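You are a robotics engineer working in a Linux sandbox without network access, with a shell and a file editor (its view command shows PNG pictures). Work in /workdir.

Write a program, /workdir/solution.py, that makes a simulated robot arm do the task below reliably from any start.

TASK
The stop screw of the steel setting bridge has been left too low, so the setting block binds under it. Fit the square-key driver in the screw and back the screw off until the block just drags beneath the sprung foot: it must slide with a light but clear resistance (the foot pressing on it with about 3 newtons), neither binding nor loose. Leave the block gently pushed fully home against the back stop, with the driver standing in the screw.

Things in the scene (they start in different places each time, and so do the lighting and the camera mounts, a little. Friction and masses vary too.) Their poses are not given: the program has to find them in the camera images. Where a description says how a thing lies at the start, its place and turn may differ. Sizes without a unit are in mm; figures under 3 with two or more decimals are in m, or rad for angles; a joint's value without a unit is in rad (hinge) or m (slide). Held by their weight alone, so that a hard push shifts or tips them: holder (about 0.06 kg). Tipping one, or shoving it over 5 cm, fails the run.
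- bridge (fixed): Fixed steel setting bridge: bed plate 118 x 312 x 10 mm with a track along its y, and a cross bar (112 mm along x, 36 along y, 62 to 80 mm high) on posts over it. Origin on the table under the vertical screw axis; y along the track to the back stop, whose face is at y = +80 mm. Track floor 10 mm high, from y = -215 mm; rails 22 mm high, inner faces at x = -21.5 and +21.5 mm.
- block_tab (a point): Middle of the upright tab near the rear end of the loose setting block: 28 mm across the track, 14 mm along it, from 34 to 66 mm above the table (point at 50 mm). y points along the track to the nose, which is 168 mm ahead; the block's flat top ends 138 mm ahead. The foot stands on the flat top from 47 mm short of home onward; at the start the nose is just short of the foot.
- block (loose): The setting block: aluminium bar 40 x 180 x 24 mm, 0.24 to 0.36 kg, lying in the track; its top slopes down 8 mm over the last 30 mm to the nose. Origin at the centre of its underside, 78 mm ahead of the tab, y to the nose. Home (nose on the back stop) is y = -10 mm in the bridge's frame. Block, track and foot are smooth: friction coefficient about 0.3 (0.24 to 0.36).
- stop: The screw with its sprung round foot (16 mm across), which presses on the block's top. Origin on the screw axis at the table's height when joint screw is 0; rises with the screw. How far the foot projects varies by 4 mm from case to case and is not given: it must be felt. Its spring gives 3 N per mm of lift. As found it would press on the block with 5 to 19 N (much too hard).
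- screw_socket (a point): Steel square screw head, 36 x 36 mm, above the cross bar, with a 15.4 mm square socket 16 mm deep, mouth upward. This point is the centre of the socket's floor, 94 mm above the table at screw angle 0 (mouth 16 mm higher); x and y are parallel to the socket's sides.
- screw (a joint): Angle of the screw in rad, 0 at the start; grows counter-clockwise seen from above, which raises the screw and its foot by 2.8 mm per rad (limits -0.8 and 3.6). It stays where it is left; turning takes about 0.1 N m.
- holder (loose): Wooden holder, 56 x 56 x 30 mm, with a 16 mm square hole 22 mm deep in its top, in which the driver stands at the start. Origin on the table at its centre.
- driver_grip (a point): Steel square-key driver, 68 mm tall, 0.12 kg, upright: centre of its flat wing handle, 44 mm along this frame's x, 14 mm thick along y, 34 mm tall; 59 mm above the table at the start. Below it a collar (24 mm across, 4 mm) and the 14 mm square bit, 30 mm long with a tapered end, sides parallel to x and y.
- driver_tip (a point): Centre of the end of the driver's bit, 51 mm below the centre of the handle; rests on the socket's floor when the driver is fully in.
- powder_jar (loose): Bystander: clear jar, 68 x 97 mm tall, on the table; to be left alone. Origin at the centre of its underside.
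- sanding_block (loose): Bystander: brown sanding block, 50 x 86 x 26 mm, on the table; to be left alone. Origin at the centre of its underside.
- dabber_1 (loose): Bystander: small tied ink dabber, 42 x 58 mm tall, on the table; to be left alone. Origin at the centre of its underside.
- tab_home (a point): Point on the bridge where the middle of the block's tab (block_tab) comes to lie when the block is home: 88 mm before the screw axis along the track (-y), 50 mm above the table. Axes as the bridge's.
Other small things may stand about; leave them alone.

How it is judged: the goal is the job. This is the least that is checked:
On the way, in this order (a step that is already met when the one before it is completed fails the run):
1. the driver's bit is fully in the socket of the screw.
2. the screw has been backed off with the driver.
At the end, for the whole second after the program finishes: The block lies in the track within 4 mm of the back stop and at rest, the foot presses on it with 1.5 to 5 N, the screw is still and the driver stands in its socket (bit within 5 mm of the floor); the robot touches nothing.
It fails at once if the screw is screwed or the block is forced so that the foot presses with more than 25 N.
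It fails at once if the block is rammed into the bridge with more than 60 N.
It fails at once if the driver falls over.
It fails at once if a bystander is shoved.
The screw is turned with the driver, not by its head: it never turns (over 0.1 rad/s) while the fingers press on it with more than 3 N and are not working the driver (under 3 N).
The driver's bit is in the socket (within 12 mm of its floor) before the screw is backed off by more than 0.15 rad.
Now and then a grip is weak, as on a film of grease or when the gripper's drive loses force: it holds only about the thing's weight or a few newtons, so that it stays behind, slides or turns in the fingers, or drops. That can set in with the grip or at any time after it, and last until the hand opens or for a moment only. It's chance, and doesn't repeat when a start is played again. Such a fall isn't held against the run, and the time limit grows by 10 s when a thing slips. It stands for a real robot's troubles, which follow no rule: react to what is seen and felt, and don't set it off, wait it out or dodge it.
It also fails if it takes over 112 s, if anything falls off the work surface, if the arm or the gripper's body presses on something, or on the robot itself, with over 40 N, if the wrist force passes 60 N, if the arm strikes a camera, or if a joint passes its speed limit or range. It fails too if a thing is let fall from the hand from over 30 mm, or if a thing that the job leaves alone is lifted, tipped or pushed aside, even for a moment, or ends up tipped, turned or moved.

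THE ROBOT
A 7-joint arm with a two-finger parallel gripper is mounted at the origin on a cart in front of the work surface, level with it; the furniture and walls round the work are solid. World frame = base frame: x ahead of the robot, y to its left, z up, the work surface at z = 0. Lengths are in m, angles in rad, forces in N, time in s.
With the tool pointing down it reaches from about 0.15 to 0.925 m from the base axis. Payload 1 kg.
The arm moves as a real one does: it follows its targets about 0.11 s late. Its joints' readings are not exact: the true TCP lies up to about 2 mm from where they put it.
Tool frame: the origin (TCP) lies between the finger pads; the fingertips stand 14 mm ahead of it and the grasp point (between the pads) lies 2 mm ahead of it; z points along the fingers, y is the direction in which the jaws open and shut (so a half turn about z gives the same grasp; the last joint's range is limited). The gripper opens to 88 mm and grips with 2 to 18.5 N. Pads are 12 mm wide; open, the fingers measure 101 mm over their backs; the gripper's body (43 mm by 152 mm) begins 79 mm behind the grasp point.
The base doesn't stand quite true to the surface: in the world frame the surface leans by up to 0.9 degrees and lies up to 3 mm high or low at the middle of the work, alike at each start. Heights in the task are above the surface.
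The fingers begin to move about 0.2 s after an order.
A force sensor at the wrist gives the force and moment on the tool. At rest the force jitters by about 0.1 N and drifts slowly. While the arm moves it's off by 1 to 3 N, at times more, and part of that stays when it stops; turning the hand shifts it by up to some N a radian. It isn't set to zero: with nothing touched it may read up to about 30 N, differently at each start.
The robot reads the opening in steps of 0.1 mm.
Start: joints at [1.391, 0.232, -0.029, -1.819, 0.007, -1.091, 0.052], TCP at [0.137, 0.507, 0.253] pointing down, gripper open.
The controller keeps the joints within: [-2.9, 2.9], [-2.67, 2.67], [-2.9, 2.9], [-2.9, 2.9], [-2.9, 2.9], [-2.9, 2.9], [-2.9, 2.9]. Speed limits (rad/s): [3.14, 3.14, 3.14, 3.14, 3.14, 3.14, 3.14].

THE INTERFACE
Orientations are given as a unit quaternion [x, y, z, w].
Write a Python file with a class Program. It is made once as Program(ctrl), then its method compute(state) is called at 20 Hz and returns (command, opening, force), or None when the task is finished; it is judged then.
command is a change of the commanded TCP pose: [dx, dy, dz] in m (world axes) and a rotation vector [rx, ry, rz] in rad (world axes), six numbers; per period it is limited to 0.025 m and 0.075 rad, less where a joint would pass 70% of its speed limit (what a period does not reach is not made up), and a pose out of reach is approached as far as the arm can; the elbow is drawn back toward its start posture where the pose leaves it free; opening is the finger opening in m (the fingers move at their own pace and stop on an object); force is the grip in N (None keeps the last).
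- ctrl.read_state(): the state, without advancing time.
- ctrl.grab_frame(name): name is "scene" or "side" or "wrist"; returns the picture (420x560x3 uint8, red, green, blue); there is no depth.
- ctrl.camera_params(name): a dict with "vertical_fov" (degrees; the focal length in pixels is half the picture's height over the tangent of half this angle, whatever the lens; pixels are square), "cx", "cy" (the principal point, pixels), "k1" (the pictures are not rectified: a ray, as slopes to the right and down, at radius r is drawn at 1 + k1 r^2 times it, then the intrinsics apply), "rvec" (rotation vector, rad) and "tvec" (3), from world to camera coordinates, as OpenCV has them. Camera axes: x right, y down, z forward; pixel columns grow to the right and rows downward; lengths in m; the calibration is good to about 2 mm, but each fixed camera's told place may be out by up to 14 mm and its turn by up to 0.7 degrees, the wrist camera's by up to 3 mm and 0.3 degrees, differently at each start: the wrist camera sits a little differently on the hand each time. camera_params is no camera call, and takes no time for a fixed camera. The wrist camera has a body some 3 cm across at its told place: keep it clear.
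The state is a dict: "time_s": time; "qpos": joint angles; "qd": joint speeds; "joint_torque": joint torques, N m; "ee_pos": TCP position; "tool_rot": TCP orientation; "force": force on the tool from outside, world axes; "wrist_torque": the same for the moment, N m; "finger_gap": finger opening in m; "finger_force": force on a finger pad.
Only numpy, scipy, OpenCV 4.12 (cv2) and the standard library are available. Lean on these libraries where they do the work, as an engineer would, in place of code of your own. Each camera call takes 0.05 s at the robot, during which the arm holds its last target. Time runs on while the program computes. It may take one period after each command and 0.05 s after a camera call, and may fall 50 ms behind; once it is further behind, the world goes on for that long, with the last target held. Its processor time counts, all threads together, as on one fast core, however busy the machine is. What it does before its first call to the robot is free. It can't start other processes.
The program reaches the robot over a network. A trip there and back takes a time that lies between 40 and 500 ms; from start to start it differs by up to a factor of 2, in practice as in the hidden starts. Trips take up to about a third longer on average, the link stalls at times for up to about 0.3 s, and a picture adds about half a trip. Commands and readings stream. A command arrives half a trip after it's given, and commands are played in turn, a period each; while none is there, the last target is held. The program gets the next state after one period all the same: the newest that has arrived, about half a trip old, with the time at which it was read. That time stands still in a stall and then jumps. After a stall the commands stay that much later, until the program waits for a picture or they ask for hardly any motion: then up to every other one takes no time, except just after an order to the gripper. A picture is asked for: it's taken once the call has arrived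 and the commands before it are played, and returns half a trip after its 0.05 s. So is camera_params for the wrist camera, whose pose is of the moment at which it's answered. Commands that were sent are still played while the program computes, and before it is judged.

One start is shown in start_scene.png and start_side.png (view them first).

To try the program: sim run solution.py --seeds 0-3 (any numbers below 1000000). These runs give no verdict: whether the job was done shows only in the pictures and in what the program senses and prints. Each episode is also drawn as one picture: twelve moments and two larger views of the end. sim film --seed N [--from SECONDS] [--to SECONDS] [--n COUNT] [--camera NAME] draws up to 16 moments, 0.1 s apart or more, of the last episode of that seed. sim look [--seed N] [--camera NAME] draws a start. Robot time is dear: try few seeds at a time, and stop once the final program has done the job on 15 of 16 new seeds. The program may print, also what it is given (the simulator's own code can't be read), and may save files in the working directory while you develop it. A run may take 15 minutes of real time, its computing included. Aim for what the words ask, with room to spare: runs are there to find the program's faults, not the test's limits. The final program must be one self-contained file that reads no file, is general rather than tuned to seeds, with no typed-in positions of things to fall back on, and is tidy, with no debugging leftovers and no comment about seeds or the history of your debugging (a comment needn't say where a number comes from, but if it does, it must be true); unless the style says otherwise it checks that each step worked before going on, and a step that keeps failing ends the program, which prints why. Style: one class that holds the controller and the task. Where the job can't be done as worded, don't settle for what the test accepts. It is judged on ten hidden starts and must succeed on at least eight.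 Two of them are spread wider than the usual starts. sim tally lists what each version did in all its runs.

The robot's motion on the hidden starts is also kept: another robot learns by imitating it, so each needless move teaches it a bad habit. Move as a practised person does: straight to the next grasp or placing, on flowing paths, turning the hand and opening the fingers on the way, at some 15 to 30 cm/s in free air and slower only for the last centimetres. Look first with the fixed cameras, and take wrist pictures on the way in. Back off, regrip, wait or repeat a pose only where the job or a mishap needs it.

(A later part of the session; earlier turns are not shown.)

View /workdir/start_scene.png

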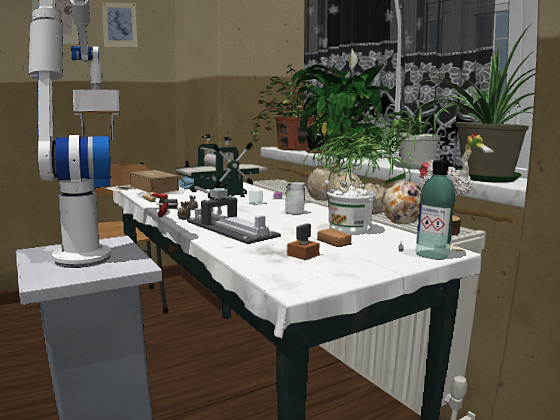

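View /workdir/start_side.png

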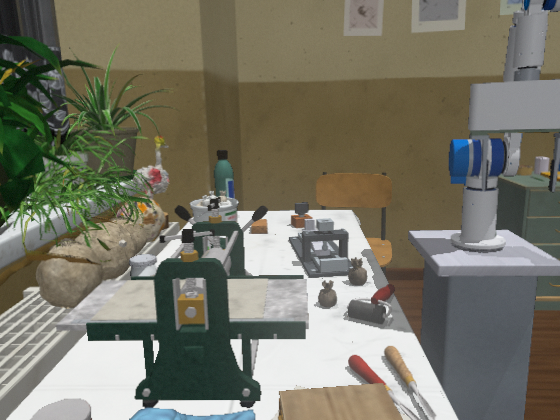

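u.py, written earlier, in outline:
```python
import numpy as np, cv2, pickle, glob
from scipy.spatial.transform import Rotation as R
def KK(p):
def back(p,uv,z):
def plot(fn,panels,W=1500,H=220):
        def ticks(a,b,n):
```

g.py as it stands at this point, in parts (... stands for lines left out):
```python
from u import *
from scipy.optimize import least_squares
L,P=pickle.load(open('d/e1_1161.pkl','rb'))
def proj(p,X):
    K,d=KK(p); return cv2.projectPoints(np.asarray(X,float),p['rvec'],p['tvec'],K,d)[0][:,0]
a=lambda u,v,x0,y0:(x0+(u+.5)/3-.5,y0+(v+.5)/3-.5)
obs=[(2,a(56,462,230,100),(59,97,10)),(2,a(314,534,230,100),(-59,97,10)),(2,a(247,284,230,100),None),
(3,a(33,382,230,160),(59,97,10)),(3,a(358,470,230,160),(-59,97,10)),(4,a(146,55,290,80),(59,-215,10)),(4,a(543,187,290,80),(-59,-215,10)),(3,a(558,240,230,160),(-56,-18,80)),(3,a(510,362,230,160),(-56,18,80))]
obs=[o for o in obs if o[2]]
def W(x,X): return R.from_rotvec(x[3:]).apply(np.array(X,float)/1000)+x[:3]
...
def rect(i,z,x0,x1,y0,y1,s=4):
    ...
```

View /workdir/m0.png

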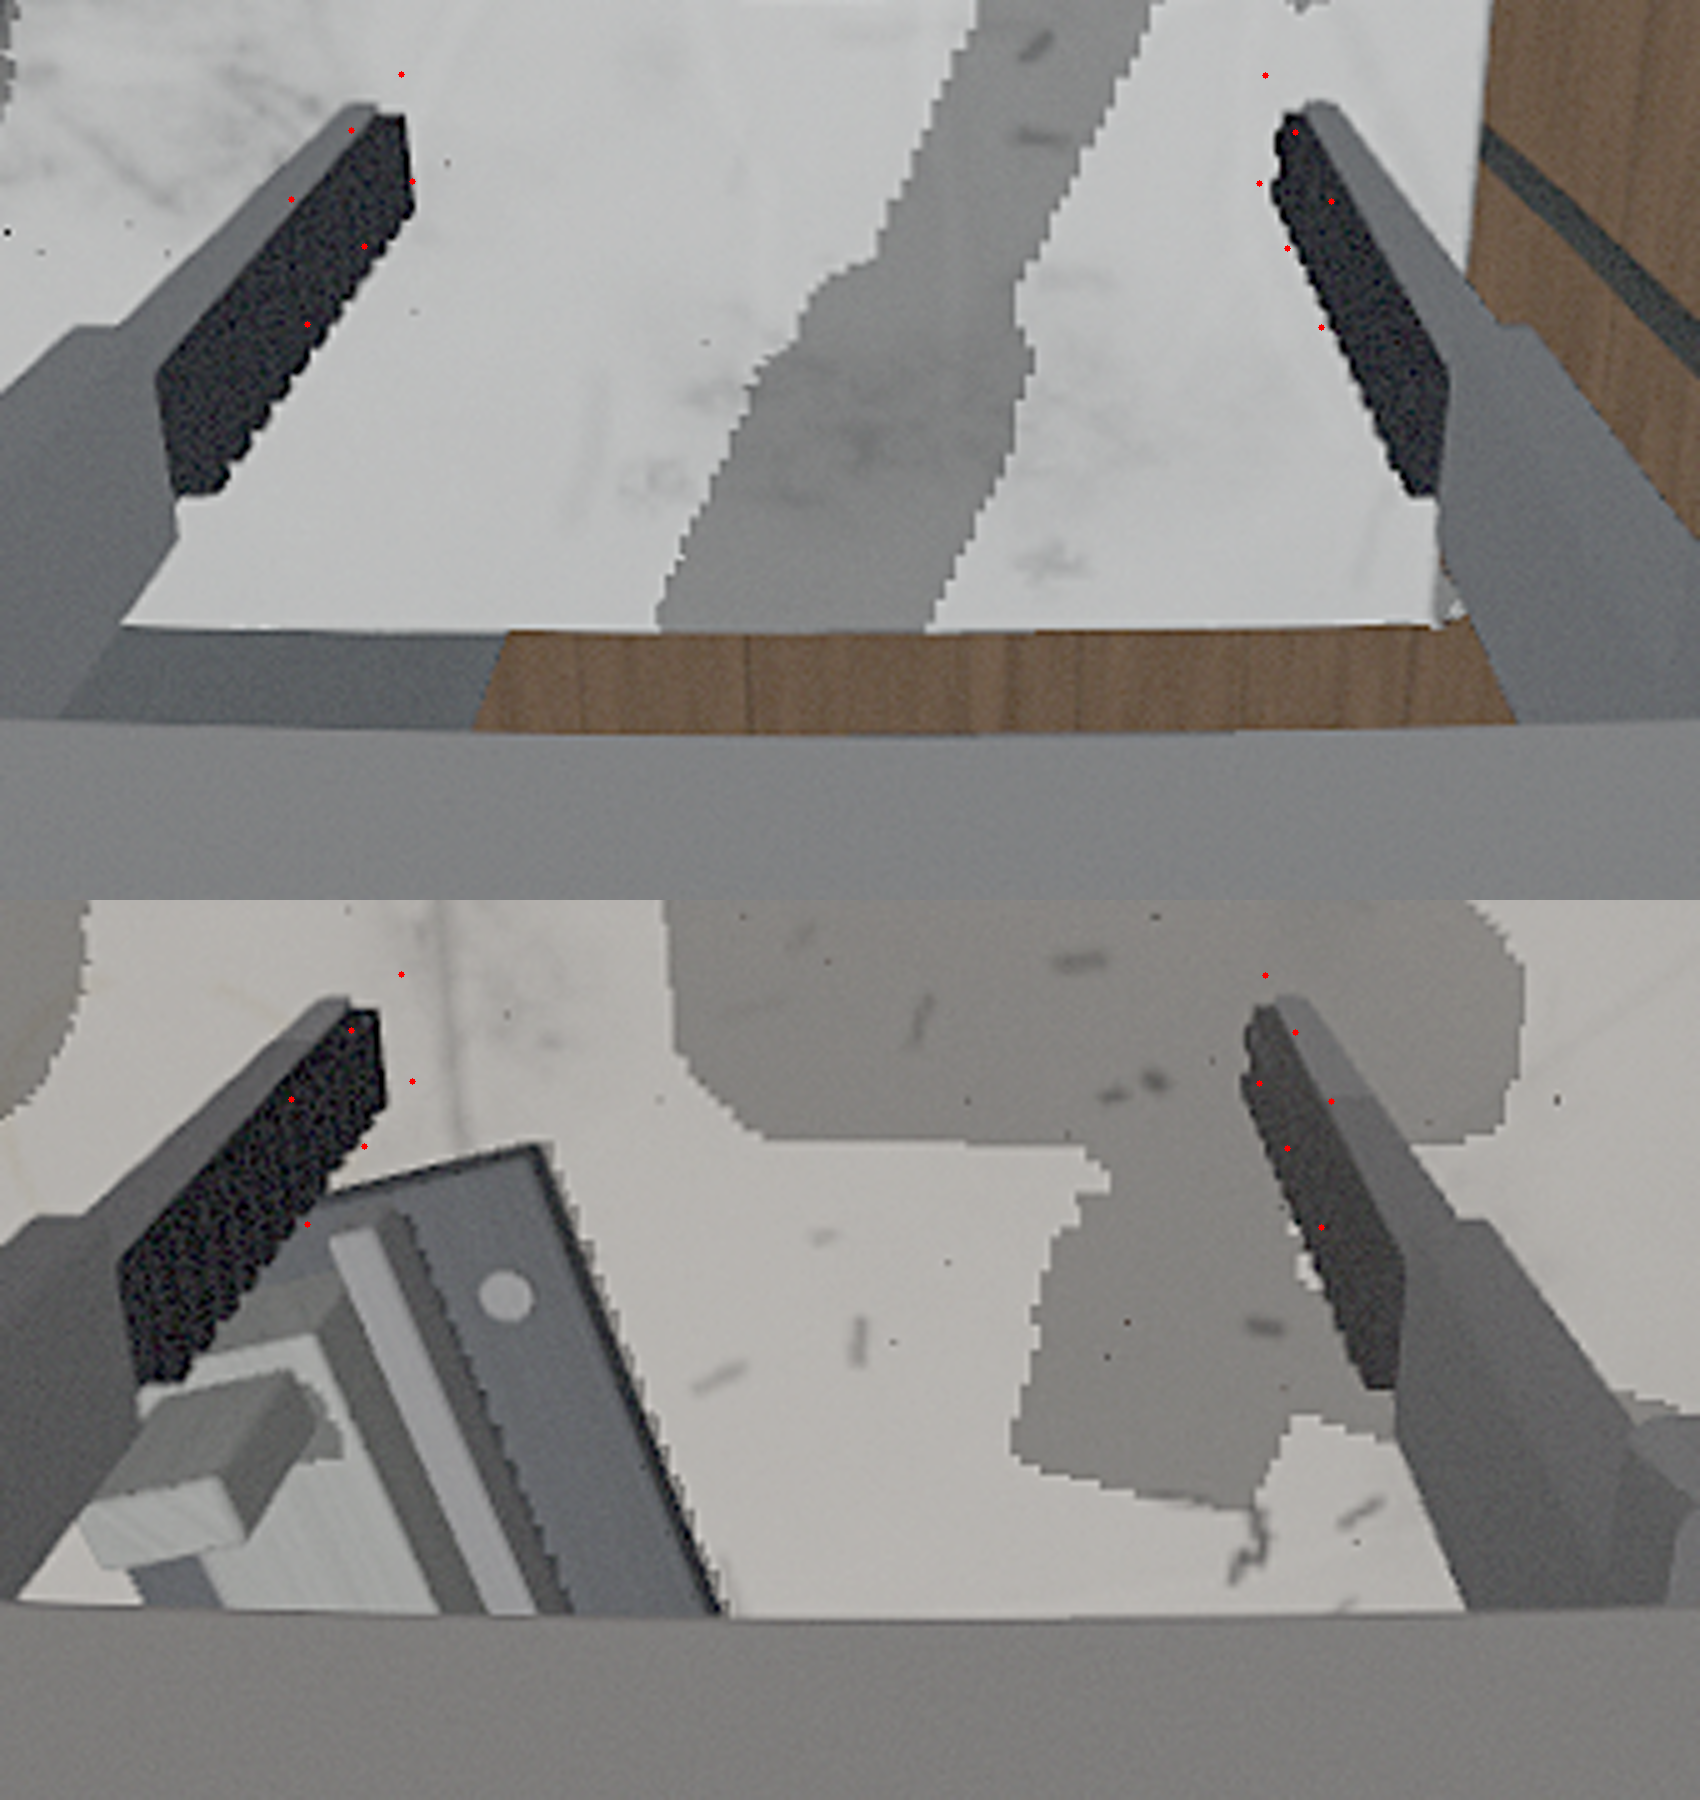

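```bash
cd /workdir; cat > vis.txt <<'E'
from itertools import product
from types import SimpleNamespace

import cv2
import numpy as np
from scipy.optimize import least_squares
from scipy.spatial.transform import Rotation

MM = 1e-3
UP = np.array([0.0, 0.0, 1.0])

# Shapes, in mm. A box is its low corner and its high corner.
BED = ((-59, -215, 0), (59, 97, 10))
CROSS_BAR = ((-56, -18, 62), (56, 18, 80))
POSTS = [((-56, -18, 10), (-36, 18, 62)), ((36, -18, 10), (56, 18, 62))]
BACK_STOP = ((-32, 80, 10), (32, 95, 38))
SCREW_HEAD = ((-20, -20, 80), (20, 20, 112))
BOLTS = ([(x, y, 12, 5) for x in (-47, 47) for y in (-190, 80)]      # x, y, z, radius
         + [(x, y, 82, 4) for x in (-48.5, 48.5) for y in (-10.5, 10.5)])
TAB = ((-14, -7, 34), (14, 7, 66))                # about the point on the table under the tab
HOLDER = ((-28, -28, 0), (28, 28, 30))
HANDLE = ((-22, -7, -17), (22, 7, 17))            # about the handle's centre
HANDLE_ROUNDING = 3
PAD = (6.0, 2.5, -28.0, 13.0)     # half width, thickness, root and tip, in the tool frame


# ---------------------------------------------------------------- geometry
def pose(xyz, yaw=0.0, lean=(0.0, 0.0)):
    """4x4 transform: a turn about z, then a small lean about the world's x and y."""
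    m = np.eye(4)
    c, s = np.cos(yaw), np.sin(yaw)
    m[:3, :3] = cv2.Rodrigues(np.array([*lean, 0.0]))[0] @ [[c, -s, 0], [s, c, 0], [0, 0, 1]]
    m[:3, 3] = xyz
    return m


def carry(m, points):
    return np.asarray(points) @ m[:3, :3].T + m[:3, 3]


def local(m, points):
    return (np.asarray(points) - m[:3, 3]) @ m[:3, :3]


def heading(m):
    return np.arctan2(m[1, 0], m[0, 0])


def nearest(angle, to, period):
    """The angle, plus whole periods, that lies nearest to another."""
    return to + (angle - to + period / 2) % period - period / 2


def grid(xs, ys, zs):
    return np.array(list(product(xs, ys, zs)), float) * MM


def edge(a, b, step=2.0):
    """Samples (point, point just ahead) of an edge given in mm. Seen from the camera,
    the brighter side lies to the left of the way from a to b."""
    a, b = np.array(a, float), np.array(b, float)
    length = np.linalg.norm(b - a)
    count = max(int(length / step), 2)
    points = a + np.outer((np.arange(count) + 0.5) / count, b - a)
    return np.stack([points, points + 0.1 * (b - a) / length], 1) * MM


def bright_rectangle(x0, y0, x1, y1, z, step=2.0):
    corners = [(x0, y0, z), (x1, y0, z), (x1, y1, z), (x0, y1, z)]
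    return np.vstack([edge(corners[i - 1], corners[i], step) for i in range(4)])


def bright_disc(x, y, z, radius):
    a = np.linspace(0, 2 * np.pi, 16, endpoint=False)[:, None] + [-0.01, 0.01]
    return np.stack([x + radius * np.cos(a), y + radius * np.sin(a), z + 0 * a], -1) * MM


def dark_outline(box, eye, rounding=0.0, step=2.0):
    """Silhouette of a dark box with rounded edges, seen from eye (m, in the box's frame)."""
    eye = eye / MM
    ends = np.array(box, float) + [[rounding], [-rounding]]
    facing = np.array([eye < ends[0], eye > ends[1]])
    found = []
    for k, s, t in product(range(3), (0, 1), (0, 1)):
        i, j = (k + 1) % 3, (k + 2) % 3
        if facing[s, i] != facing[t, j]:
            a, b = ends.copy()
            a[i] = b[i] = ends[s, i]
            a[j] = b[j] = ends[t, j]
            left = np.cross(eye - a, b - a)
            if left @ (a - ends.mean(0)) < 0:
                a, b, left = b, a, -left
            out = rounding * left / np.linalg.norm(left)
            found.append(edge(a + out, b + out, step))
    return np.vstack(found)


def hidden(points, eye, boxes):
    """Which points have one of the boxes between them and the eye."""
    boxes = np.array(boxes, float)[:, :, None] * MM
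    reach = (boxes - eye) / (points - eye + 1e-12)
    enter, leave = reach.min(1).max(-1), reach.max(1).min(-1)
    return ((enter < leave) & (enter < 0.99) & (leave > 0)).any(0)


# ---------------------------------------------------------------- pictures
def project(view, points):
    q = local(view.camera, points)
    slope = q[..., :2] / q[..., 2:]
    r2 = np.minimum((slope ** 2).sum(-1, keepdims=True), 2.0)
    return view.centre + view.focal * slope * (1 + view.k1 * r2)


def sample(image, pixels, outside=0.0):
    return cv2.remap(image, pixels.astype(np.float32), None, cv2.INTER_LINEAR,
                     borderValue=(outside,) * 4)


def in_sight(view, points):
    """Which world points are in the wrist picture and not behind the hand."""
    pixels = project(view, points)
    inside = ((pixels > 4) & (pixels < np.array(view.grey.shape[::-1]) - 5)).all(1)
    g = view.gap / 2 / MM
    hand = [((-25, -80, -130), (25, 80, -74))]
    for lo, hi in (((-7, g - 1, -30), (8, g + 9, 15)), ((-10, g, -76), (12, g + 24, -26))):
        hand += [(lo, hi), ((lo[0], -hi[1], lo[2]), (hi[0], -lo[1], hi[2]))]
    return inside & ~hidden(local(view.tool, points), local(view.tool, view.camera[:3, 3]), hand)


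def colour_maps(view, white):
    """How dark, bright and wood-coloured each pixel is, from 0 to 1."""
    r, g, b = cv2.split(cv2.GaussianBlur(view.rgb, (3, 3), 0.6).astype(np.float32) + 4)
    wood = np.clip(((r - b) / r - 0.25) / 0.2, 0, 1) * np.clip(((r - g) / r - 0.12) / 0.1, 0, 1)
    leaf = np.clip(((g - r) / g - 0.15) / 0.15, 0, 1)
    bright = np.clip((view.grey / white - 0.35) / 0.45, 0, 1)
    return {"bright": bright * (1 - wood), "dark": (1 - bright) * (1 - wood) * (1 - leaf),
            "wood": wood, "other": 1 - wood}


def scan(view, template, centre, span, cell, yaws):
    """Best place for a template, a list of (colour, points), on the level of centre.
    Returns the pose and its score, the geometric mean of the groups' agreement."""
    n = int(span / cell)
    pad = int(max(np.hypot(*points[:, :2].T).max() for _, points in template) / cell) + 2
    axis = np.arange(-n - pad, n + pad + 1) * cell
    floor = centre + np.stack(np.meshgrid(axis, axis, [0.0], indexing="ij"), -1)[:, :, 0]
    pixels = {z: project(view, floor + z * UP) for z in {0.0, *np.vstack([p for _, p in template])[:, 2]}}
    maps = colour_maps(view, np.percentile(sample(view.grey, pixels[0.0]), 92))
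    layers = {(colour, z): sample(maps[colour], pixels[z], 0.3)
              for colour, points in template for z in set(points[:, 2])}
    best, best_score = None, -1.0
    for yaw in yaws:
        score = 1.0
        for colour, points in template:
            cells = np.rint(carry(pose((0, 0, 0), yaw), points)[:, :2] / cell).astype(int) + pad
            score = score * sum(layers[colour, z][i:i + 2 * n + 1, j:j + 2 * n + 1]
                                for (i, j), z in zip(cells, points[:, 2])) / len(points)
        i, j = np.unravel_index(score.argmax(), score.shape)
        if score[i, j] > best_score:
            best, best_score = pose(floor[i + pad, j + pad], yaw), score[i, j]
    return best, best_score ** (1 / len(template))


def find_edges(view, image, samples, reach):
    """For each world edge sample, the dark-to-bright step within reach pixels across it.
    Returns the steps' pixels, the normals and the steps' contrast."""
    pixels = project(view, samples)
    along = pixels[:, 1] - pixels[:, 0]
    normals = along[:, ::-1] * (1, -1) / np.linalg.norm(along, axis=1, keepdims=True)
    offsets = np.arange(-reach - 1.5, reach + 1.6, 0.5)
    profile = sample(image, pixels[:, :1] + offsets[:, None] * normals[:, None])
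    rise = profile[:, 4:] - profile[:, :-4]
    contrast = rise / (profile[:, 4:] + profile[:, :-4] + 16)
    peak = (rise[:, 1:-1] >= rise[:, :-2]) & (rise[:, 1:-1] > rise[:, 2:])
    merit = peak * contrast[:, 1:-1] * (1 - 0.5 * (offsets[3:-3] / reach) ** 2)
    rows, k = np.arange(len(rise)), merit.argmax(1) + 1
    before, at, after = rise[rows, k - 1], rise[rows, k], rise[rows, k + 1]
    shift = np.clip(0.5 * (after - before) / np.maximum(2 * at - before - after, 1e-6), -0.5, 0.5)
    return (pixels[:, 0] + (offsets[k + 2] + 0.5 * shift)[:, None] * normals, normals,
            contrast[rows, k] * (merit.max(1) > 0))


def fit(view, image, model, place, spread, reaches):
    """Fit an edge model to a picture. place(x) is the model's pose for the parameters x,
    which are expected within about spread of zero; model(pose) gives the edge samples in
    sight. Returns the pose and the share of the samples that lie on an edge."""
    spread = np.array(spread, float)
    x, support = np.zeros(len(spread)), 0.0
    for reach in reaches:
        samples = model(place(x))
        if len(samples) < 8:
            return place(x), 0.0
        pixels, normals, contrast = find_edges(view, image, carry(place(x), samples), reach)
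        seen = contrast > 0.04
        scale = max(reach / 5, 0.4)

        def misfit(u):
            miss = ((project(view, carry(place(u * spread), samples[:, 0])) - pixels) * normals).sum(1)
            return miss[seen] / scale

        def residuals(u):
            miss = misfit(u)
            return np.r_[np.sign(miss) * np.sqrt(np.log1p(miss ** 2)), u]

        u = least_squares(residuals, x / spread, max_nfev=8, xtol=1e-3, ftol=1e-3).x
        x, support = u * spread, (np.abs(misfit(u)) * scale < 1).sum() / len(samples)
    return place(x), support


def visible(view, m, samples, boxes=()):
    """The edge samples of a thing at pose m that neither the hand nor the boxes hide."""
    keep = in_sight(view, carry(m, samples[:, 0]))
    if len(boxes):
        keep &= ~hidden(samples[:, 0], local(m, view.camera[:3, 3]), boxes)
    return samples[keep]


def shifted(m):
    """Parameterisation of poses near m: x, y, z in m's frame, turn, and two leans."""
    def place(x):
        x = np.r_[x, np.zeros(6 - len(x))]
        return m @ pose(x[:3], x[3], x[4:])
    return place


def pad_edges(gap, pad=PAD):
    """The outline of the two black finger pads as the wrist camera sees it (tool frame)."""
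    w, thickness, root, tip = pad
    face, back = gap / 2 / MM, gap / 2 / MM + thickness
    ring = [(w, back, root), (w, back, tip), (w, face, tip), (-w, face, tip),
            (-w, face, root), (-w, back, root)]
    one = np.vstack([edge(ring[i - 1], ring[i], 1.0) for i in range(6)])
    return np.vstack([one, one[:, ::-1] * (1, -1, 1)])


BRIDGE_TEMPLATE = [
    ("dark", grid((-50, -40, 40, 50), range(-205, -20, 20), [10])),
    ("dark", np.vstack([grid((-48, -30, 30, 48), (-10, 10), [70]), grid((-47, 47), (-10, 10), [40])])),
    ("bright", grid((-72, -85), range(-215, -20, 25), [0])),
    ("bright", grid((72, 95), range(-215, -20, 25), [10])),
    ("bright", grid(range(-50, 51, 20), (-228, -245), [0])),
    ("bright", grid((-8, 8), range(-140, -50, 20), [34])),
]
DRIVER_TEMPLATE = [
    ("wood", grid((-22, -10, 10, 22), (-23, 23), [30])),
    ("dark", grid(range(-18, 19, 6), (-3, 3), [74])),
    ("other", np.vstack([grid((-36, 36), (-20, 0, 20), [15]), grid((-20, 0, 20), (-36, 36), [15])])),
]
DRIVER_PROFILE = [          # seen from the side, looking along x
    ("wood", grid([0], (-18, 0, 18), (6, 22))),
    ("dark", grid([0], (-5, 0, 5), (52, 68))),
    ("other", grid([0], (-50, 50), [15])),
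    ("bright", grid([-65], (-20, 0, 20), [0])),
]
BRIDGE_EDGES = np.vstack([edge((31.5, -213, 22), (31.5, 78, 22), 4), edge((-31.5, 78, 22), (-31.5, -213, 22), 4)]
                         + [bright_disc(*bolt) for bolt in BOLTS])
E
cat > v.py <<'E'
from u import *
exec(open('vis.txt').read())
import time
def mk(P):
    n,im,p,st,_=P; cam=np.eye(4); cam[:3,:3]=R.from_rotvec(p['rvec']).as_matrix().T; cam[:3,3]=-cam[:3,:3]@p['tvec']
    T=np.eye(4); T[:3,:3]=R.from_quat(st['tool_rot']).as_matrix(); T[:3,3]=st['ee_pos']
    return SimpleNamespace(rgb=im,grey=cv2.GaussianBlur(cv2.cvtColor(im,cv2.COLOR_RGB2GRAY).astype('f4'),(3,3),.6),camera=cam,tool=T,gap=st['finger_gap'],focal=KK(p)[0][0,0],centre=np.array([p['cx'],p['cy']]),k1=p['k1'])
def draw(v,items,s=3,crop=None):
    im=cv2.resize((255*(v.rgb[...,::-1]/255)**.7).astype('uint8'),None,fx=s,fy=s,interpolation=cv2.INTER_CUBIC)
    for k,X in enumerate(items):
        for u in project(v,X): cv2.circle(im,tuple(np.int32(((u+.5)*s-.5)*16)),16,[(0,0,255),(0,255,0),(255,0,0),(0,255,255),(255,0,255),(255,255,0)][k%6],-1,cv2.LINE_AA,4)
    return im if crop is None else im[crop[1]*s:crop[3]*s,crop[0]*s:crop[2]*s]
def mont(fn,I,n):
    I=I+[I[0]*0]*(-len(I)%n); cv2.imwrite(fn,np.vstack([np.hstack(I[i:i+n]) for i in range(0,len(I),n)]))
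def bridge_model(v):
    def model(m):
        eye=local(m,v.camera[:3,3])
        return visible(v,m,np.vstack([BRIDGE_EDGES,dark_outline(BED,eye,step=8)]),[CROSS_BAR,*POSTS,BACK_STOP,SCREW_HEAD])
    return model
E
cat > t1.py <<'E'
from v import *
L,P=pickle.load(open('d/e1_1161.pkl','rb'));L1,P1=pickle.load(open('d/e1_1162.pkl','rb'))
S=[P[0],P1[0]]+[('',cv2.imread(f)[...,::-1].copy(),P[0][2],P[0][3],'') for f in ['start_scene.png','pics/look_1.png']+['pics/look_%d.png'%i for i in range(4,12)]]
I=[]
for s in S:
    v=mk(s); t=time.time(); c=np.array([.55,0,0]); b,sc=scan(v,BRIDGE_TEMPLATE,c,.35,.01,np.radians(np.arange(-90,91,6))); t1=time.time()-t
    d=c-v.camera[:3,3]; h,sh=scan(v,DRIVER_PROFILE,c,.6,.008,[np.arctan2(d[1],d[0])])
    print(b[:3,3],np.degrees(heading(b)),sc,h[:3,3],sh,t1,time.time()-t)
    I.append(draw(v,[carry(b,bright_rectangle(-59,-215,59,97,10,10)[:,0]),carry(h,grid([0],[0],[0,30,76]))],2,(150,160,420,310)))
mont('m0.png',I,3)
print(back(P[0][2],(436,252),0))
I=[]
for PP in (P,P1):
  b0,_=scan(mk(PP[0]),BRIDGE_TEMPLATE,c,.35,.01,np.radians(np.arange(-90,91,6)))
  v=mk(PP[2]); t=time.time(); b,sc=scan(v,BRIDGE_TEMPLATE,b0[:3,3],.12,.005,heading(b0)+np.radians(np.arange(-21,22,3)));print(b[:3,3],heading(b),sc,time.time()-t)
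  for i in (2,3,4,7,8):
    v=mk(PP[i]); t=time.time(); f,s2=fit(v,v.grey,lambda m:pad_edges(v.gap),shifted(v.tool),[.003]*3,[8,4,2])
    m,su=fit(v,v.grey,bridge_model(v),shifted(b),[.01,.01,.005,.05,.01,.01],[10,6,3,2]); print(i,m[:3,3],heading(m),m[:3,2],su,local(v.tool,f[:3,3])*1000,s2,time.time()-t)
    if i==2:b=m
    if i in(2,3): I.append(draw(v,[carry(m,bridge_model(v)(m)[:,0]),carry(f,pad_edges(v.gap)[:,0])],2,(60,0,480,400)))
mont('m1.png',I,2)
E
python t1.py
```

View /workdir/m0.png

View /workdir/m1.png

```text
[0.47 0.06 0.  ] -18.0 0.9094192 [0.126 0.248 0.   ] 0.99925643 0.026231050491333008 0.040363311767578125
[0.58 0.21 0.  ] 12.0 0.926444 [ 0.59  -0.336  0.   ] 1.0 0.02402639389038086 0.03655505180358887
[0.45 0.19 0.  ] 12.0 0.8742696 [ 0.478 -0.24   0.   ] 1.0 0.02325892448425293 0.03438878059387207
[0.62 0.12 0.  ] -18.0 0.8388126 [ 0.39  -0.232  0.   ] 1.0 0.023421287536621094 0.03508114814758301
[0.57 0.04 0.  ] -18.0 0.8643976 [ 0.406 -0.272  0.   ] 0.93822885 0.023223400115966797 0.03511381149291992
[0.57 0.03 0.  ] -18.0 0.92380524 [ 0.486 -0.44   0.   ] 1.0 0.023166894912719727 0.03511333465576172
[0.51 0.04 0.  ] -12.0 0.89097494 [ 0.422 -0.376  0.   ] 0.96634984 0.022829055786132812 0.0343780517578125
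[0.44 0.06 0.  ] -12.0 0.9568877 [0.094 0.192 0.   ] 0.9826084 0.022440671920776367 0.033967018127441406
[0.54 0.2  0.  ] 6.000000000000001 0.89120257 [ 0.374 -0.416  0.   ] 0.9946494 0.02291274070739746 0.0356597900390625
[0.53 0.08 0.  ] 6.000000000000001 0.91612273 [ 0.422 -0.432  0.   ] 1.0 0.023375749588012695 0.03563404083251953
[0.48 0.06 0.  ] -18.0 0.8640418 [ 0.47  -0.256  0.   ] 0.9757177 0.023138046264648438 0.03541445732116699
[0.6  0.02 0.  ] -18.0 0.8216247 [ 0.43  -0.408  0.   ] 1.0 0.02245926856994629 0.03483247756958008
[ 0.7462 -0.4184  0.    ]
[0.445 0.055 0.   ] -0.2617993877991494 0.77740836 0.014449119567871094
2 [ 0.4511  0.0498 -0.0013] -0.28533609532134663 [0.0043 0.0123 0.9999] 0.6165644171779141 [-1.8083 -2.0557  1.4939] 0.2772727272727273 0.029312849044799805
3 [ 0.4507  0.0507 -0.0007] -0.28632916057032315 [0.0033 0.0038 1.    ] 0.5673758865248227 [-1.5158 -1.2217  0.225 ] 0.3181818181818182 0.025191307067871094
4 [ 0.4484  0.0441 -0.0002] -0.2888951270603354 [0.0006 0.0006 1.    ] 0.7134146341463414 [-2.4786 -1.5653  0.8535] 0.3 0.02669525146484375
7 [0.4515 0.0529 0.0001] -0.2881607679877491 [-0.0006 -0.001   1.    ] 0.7365269461077845 [ 2.7933  1.9982 -5.7877] 0.18636363636363637 0.031395673751831055
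8 [ 0.4466  0.0498 -0.0066] -0.284674592356531 [-0.0182  0.0086  0.9998] 0.45077720207253885 [-3.2261 -0.6378  7.0852] 0.3090909090909091 0.03033924102783203
[0.57  0.195 0.   ] 0.2617993877991494 0.9034402 0.015156984329223633
2 [ 0.5677  0.2033 -0.0028] 0.2694931642999354 [0.0214 0.0049 0.9998] 0.9791666666666666 [-1.8514  0.1015  0.7159] 0.21363636363636362 0.022660017013549805
3 [ 0.5674  0.2031 -0.0028] 0.26838742816443095 [0.0248 0.0068 0.9997] 0.8561643835616438 [-0.8355  1.4602  2.1385] 0.2409090909090909 0.0212557315826416
4 [ 0.5692  0.2043 -0.0027] 0.2624836094493467 [0.0236 0.0017 0.9997] 0.96875 [-0.8862  1.2592 -1.313 ] 0.29545454545454547 0.022371292114257812
7 [ 0.5666  0.2044 -0.0025] 0.2746310754121772 [0.0188 0.0037 0.9998] 1.0 [-9.4323 -2.7933 11.7641] 0.29545454545454547 0.019522905349731445
8 [ 0.5623  0.2037 -0.0017] 0.272922803895874 [0.0334 0.0008 0.9994] 0.9505494505494505 [-0.9322 -1.3034  3.9743] 0.25 0.023324966430664062
```

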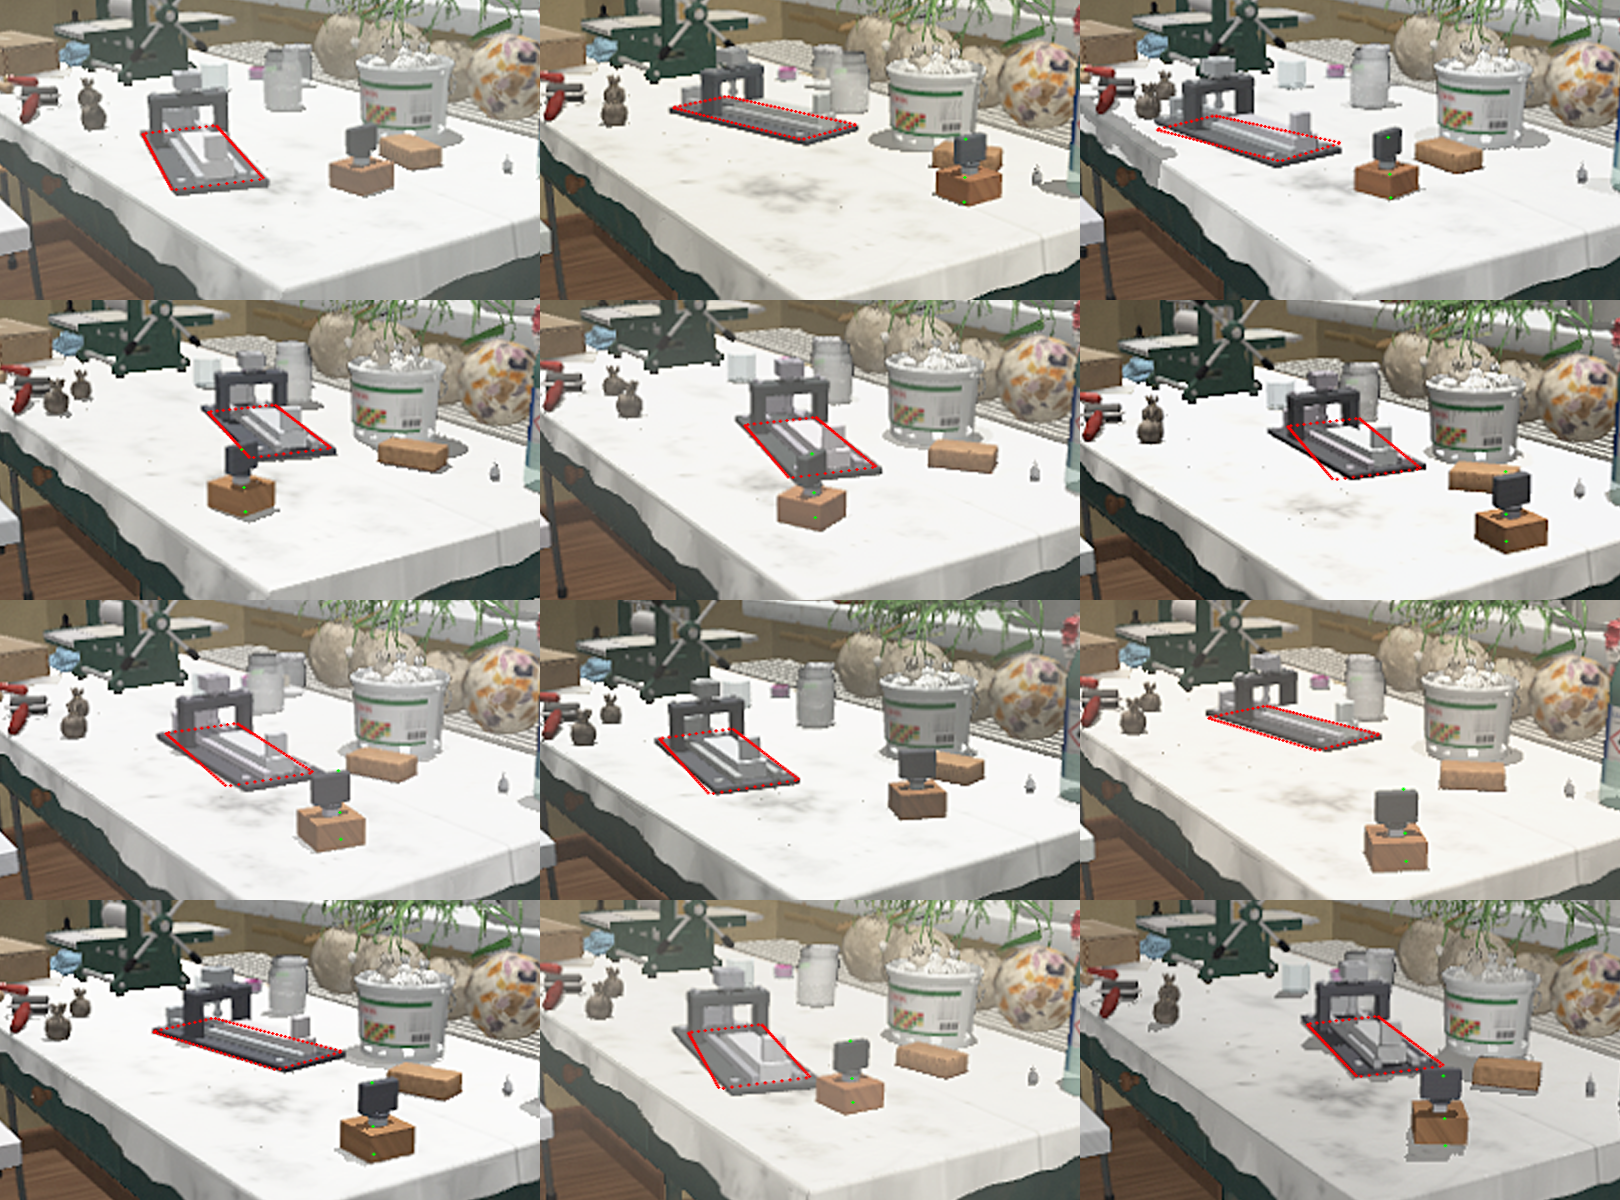

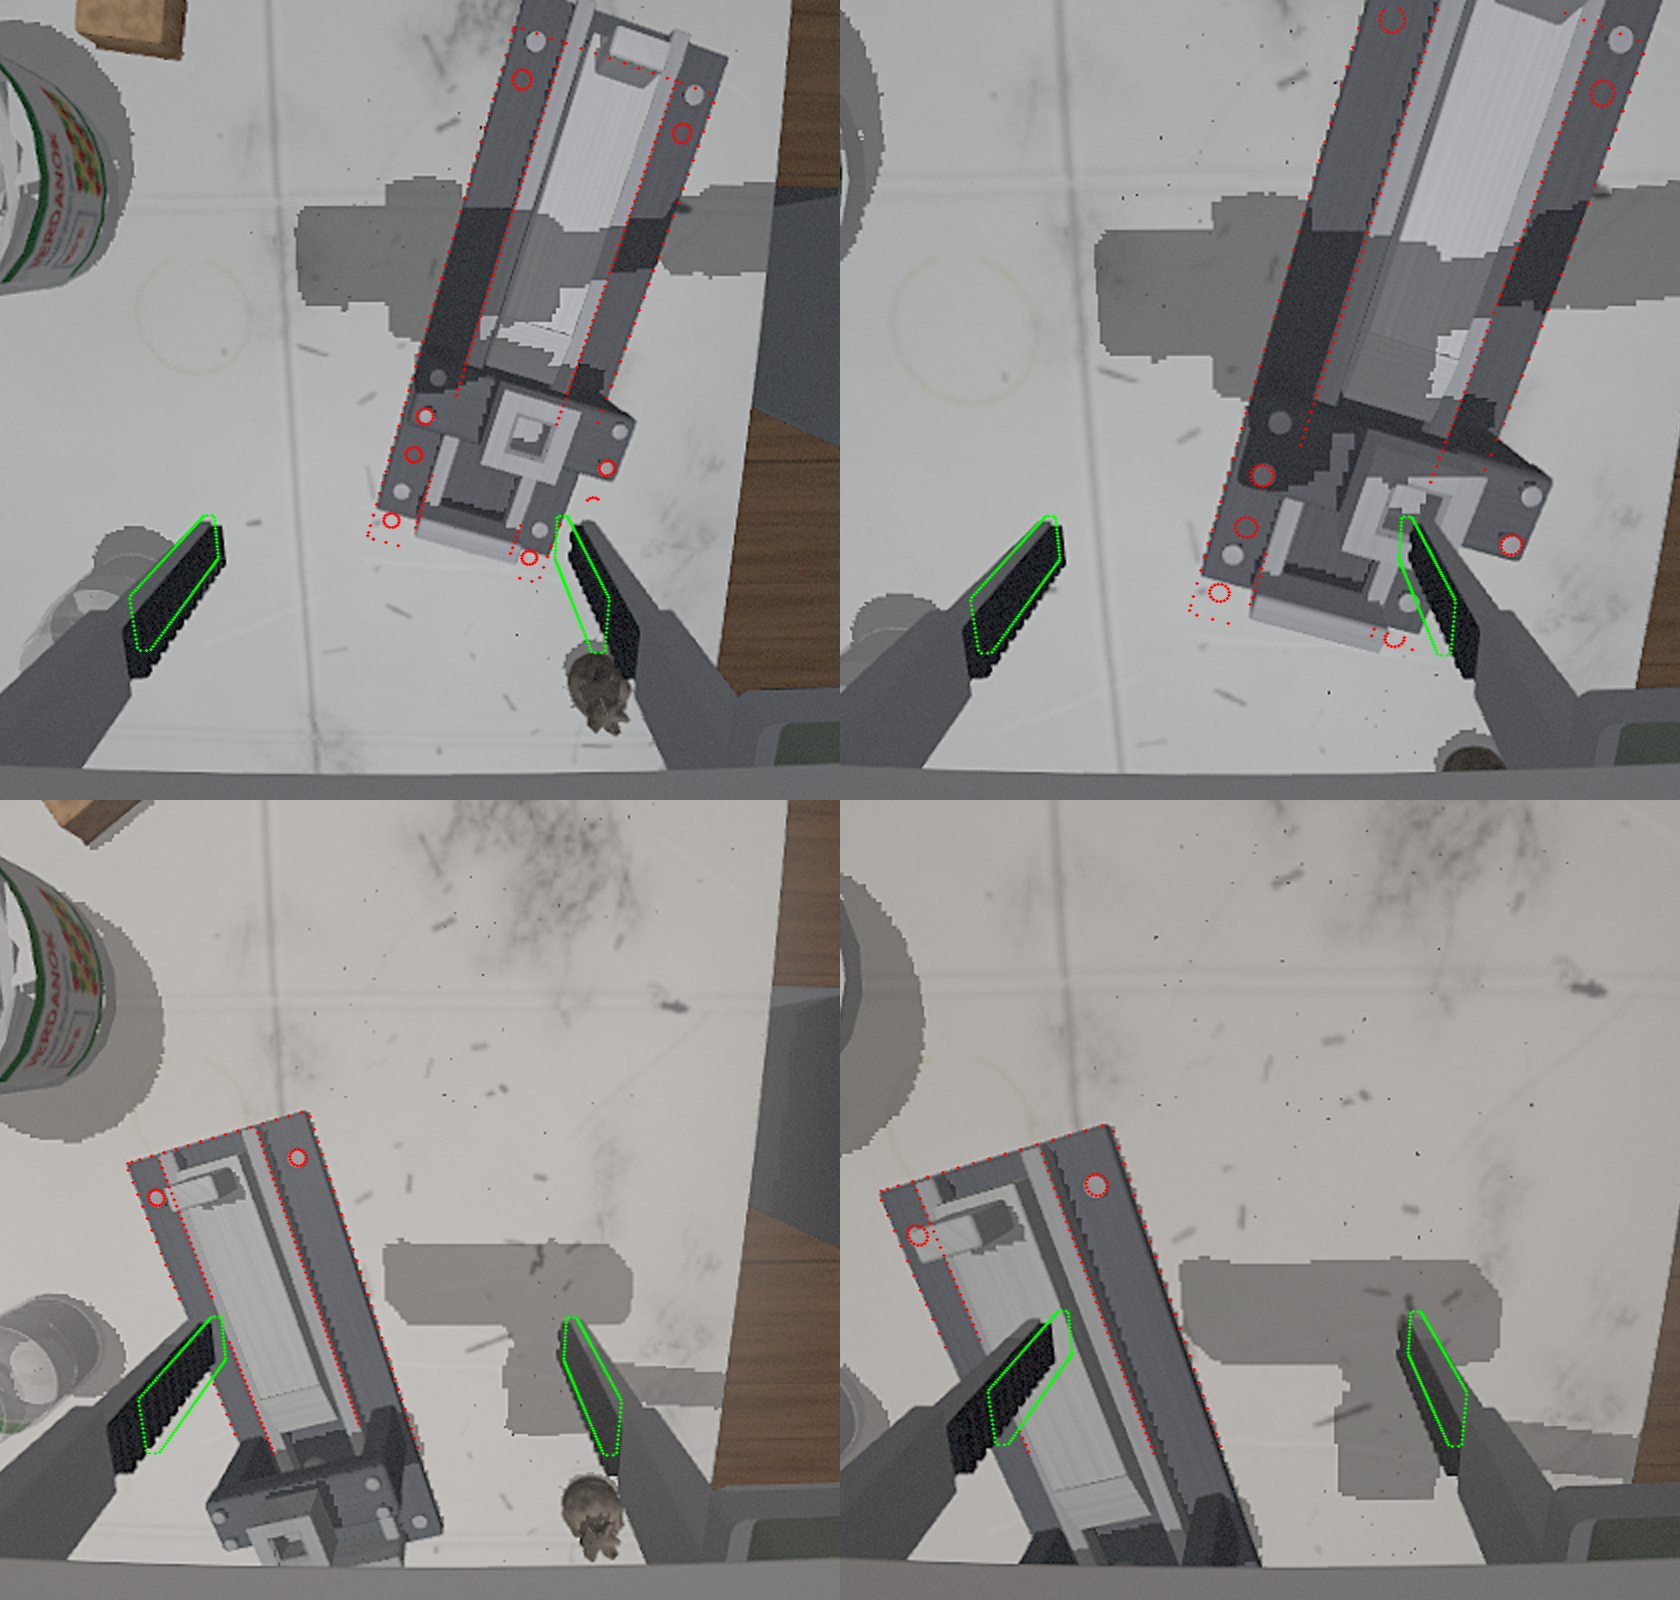

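```bash
cd /workdir; python - <<'E'
s=open('vis.txt').read()
s=s.replace("edge(ring[i - 1], ring[i], 1.0)","edge(ring[i], ring[i - 1], 1.0)").replace("PAD = (6.0, 2.5, -28.0, 13.0)","PAD = (5.5, 2.5, -33.0, 11.0)")
s=s.replace("DRIVER_TEMPLATE = [","""BRIDGE_FROM_ABOVE = BRIDGE_TEMPLATE + [
    ("bright", grid((-12, 0, 12), (-12, 12), [110])),
    ("dark", grid((-34, -28, 28, 34), (-12, 0, 12), [80])),
    ("dark", grid((-50, -40, 40, 50), (-210, -202), [10])),
    ("bright", grid((-50, -40, 40, 50), (-228, -221), [10])),
]
DRIVER_TEMPLATE = [""")
s=s.replace("""    ("bright", grid([-65], (-20, 0, 20), [0])),
""","""    ("bright", grid((-65, -110), (-60, -30, 0, 30, 60), [0])),
    ("bright", grid([0], (-70, -55, 55, 70), [0])),
""")
open('vis.txt','w').write(s)
E
sed -i 's/b,sc=scan(v,BRIDGE_TEMPLATE,b0/b,sc=scan(v,BRIDGE_FROM_ABOVE,b0/; s/DRIVER_PROFILE,c,.6/DRIVER_PROFILE,c+[.3,0,0],.6/' t1.py; python t1.py
```

View /workdir/m1.png

```text
[0.47 0.06 0.  ] -18.0 0.9094192 [ 0.562 -0.248  0.   ] 0.8564148 0.025793790817260742 0.04086422920227051
[0.58 0.21 0.  ] 12.0 0.926444 [ 0.594 -0.344  0.   ] 1.0 0.024210214614868164 0.03988838195800781
[0.45 0.19 0.  ] 12.0 0.8742696 [ 0.482 -0.232  0.   ] 1.0 0.02339649200439453 0.03839826583862305
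[0.62 0.12 0.  ] -18.0 0.8388126 [ 0.402 -0.208  0.   ] 0.99873656 0.022823333740234375 0.03600263595581055
[0.57 0.04 0.  ] -18.0 0.8643976 [ 0.41  -0.272  0.   ] 0.9523435 0.02212047576904297 0.03550004959106445
[0.57 0.03 0.  ] -18.0 0.92380524 [ 0.49 -0.44  0.  ] 0.93933743 0.02239704132080078 0.03541827201843262
[0.51 0.04 0.  ] -12.0 0.89097494 [ 0.418 -0.376  0.   ] 0.96938694 0.021738767623901367 0.035017967224121094
[0.44 0.06 0.  ] -12.0 0.9568877 [ 0.506 -0.336  0.   ] 0.9319578 0.022859573364257812 0.03671431541442871
[0.54 0.2  0.  ] 6.000000000000001 0.89120257 [ 0.37  -0.408  0.   ] 0.96604705 0.02206134796142578 0.0359189510345459
[0.53 0.08 0.  ] 6.000000000000001 0.91612273 [ 0.434 -0.416  0.   ] 0.95945835 0.022819995880126953 0.036046504974365234
[0.48 0.06 0.  ] -18.0 0.8640418 [ 0.474 -0.256  0.   ] 0.97978383 0.022177696228027344 0.036824941635131836
[0.6  0.02 0.  ] -18.0 0.8216247 [ 0.434 -0.4    0.   ] 0.9958645 0.022284269332885742 0.03658604621887207
[ 0.7462 -0.4184  0.    ]
[0.445 0.03  0.   ] -0.3141592653589793 0.80057424 0.02082228660583496
2 [ 0.4451  0.0301 -0.0016] -0.28439776858084287 [0.0042 0.0133 0.9999] 0.9515151515151515 [-2.0574  1.0958 -2.9178] 0.8245614035087719 0.025131940841674805
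3 [ 0.4446  0.0303 -0.001 ] -0.2837522156780351 [0.0021 0.0124 0.9999] 0.8686131386861314 [-2.0637  1.0927 -2.9027] 0.8289473684210527 0.023482799530029297
4 [ 0.4439  0.0293 -0.0005] -0.2869550720902251 [-0.0012  0.0064  1.    ] 0.8806818181818182 [-2.0703  1.106  -2.8932] 0.8289473684210527 0.022992372512817383
7 [ 0.4445  0.0298 -0.0002] -0.2865243784030961 [-0.0001  0.0016  1.    ] 0.907608695652174 [-0.079   1.2184 -5.1177] 0.6403508771929824 0.020040512084960938
8 [ 0.4414  0.0275 -0.0003] -0.2813838254200832 [0.0077 0.0042 1.    ] 0.8282828282828283 [ 0.4133  1.3323 -6.5099] 0.6271929824561403 0.023797988891601562
[0.57 0.2  0.  ] 0.2617993877991494 0.8572076 0.018895387649536133
2 [ 0.5677  0.2033 -0.0028] 0.26948156891355446 [0.0214 0.005  0.9998] 0.9791666666666666 [-1.5991 -1.8653 -0.0757] 0.9078947368421053 0.022185802459716797
3 [ 0.5674  0.2031 -0.0028] 0.2683803095694494 [0.0248 0.0068 0.9997] 0.8561643835616438 [-1.6305 -1.8656  0.4392] 0.8859649122807017 0.020285844802856445
4 [ 0.5694  0.2043 -0.0026] 0.2611713240544056 [0.0236 0.0017 0.9997] 0.96875 [-1.6242 -1.8361 -0.0882] 0.8903508771929824 0.019613981246948242
7 [ 0.5666  0.2044 -0.0025] 0.2745742305046793 [0.0188 0.0038 0.9998] 1.0 [ 1.3941 -1.4201 -7.3612] 0.4824561403508772 0.01811528205871582
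8 [ 0.5623  0.2037 -0.0017] 0.272897445659356 [0.0334 0.0009 0.9994] 0.9505494505494505 [ 1.3447 -1.4085 -7.1874] 0.5087719298245614 0.021793127059936523
```

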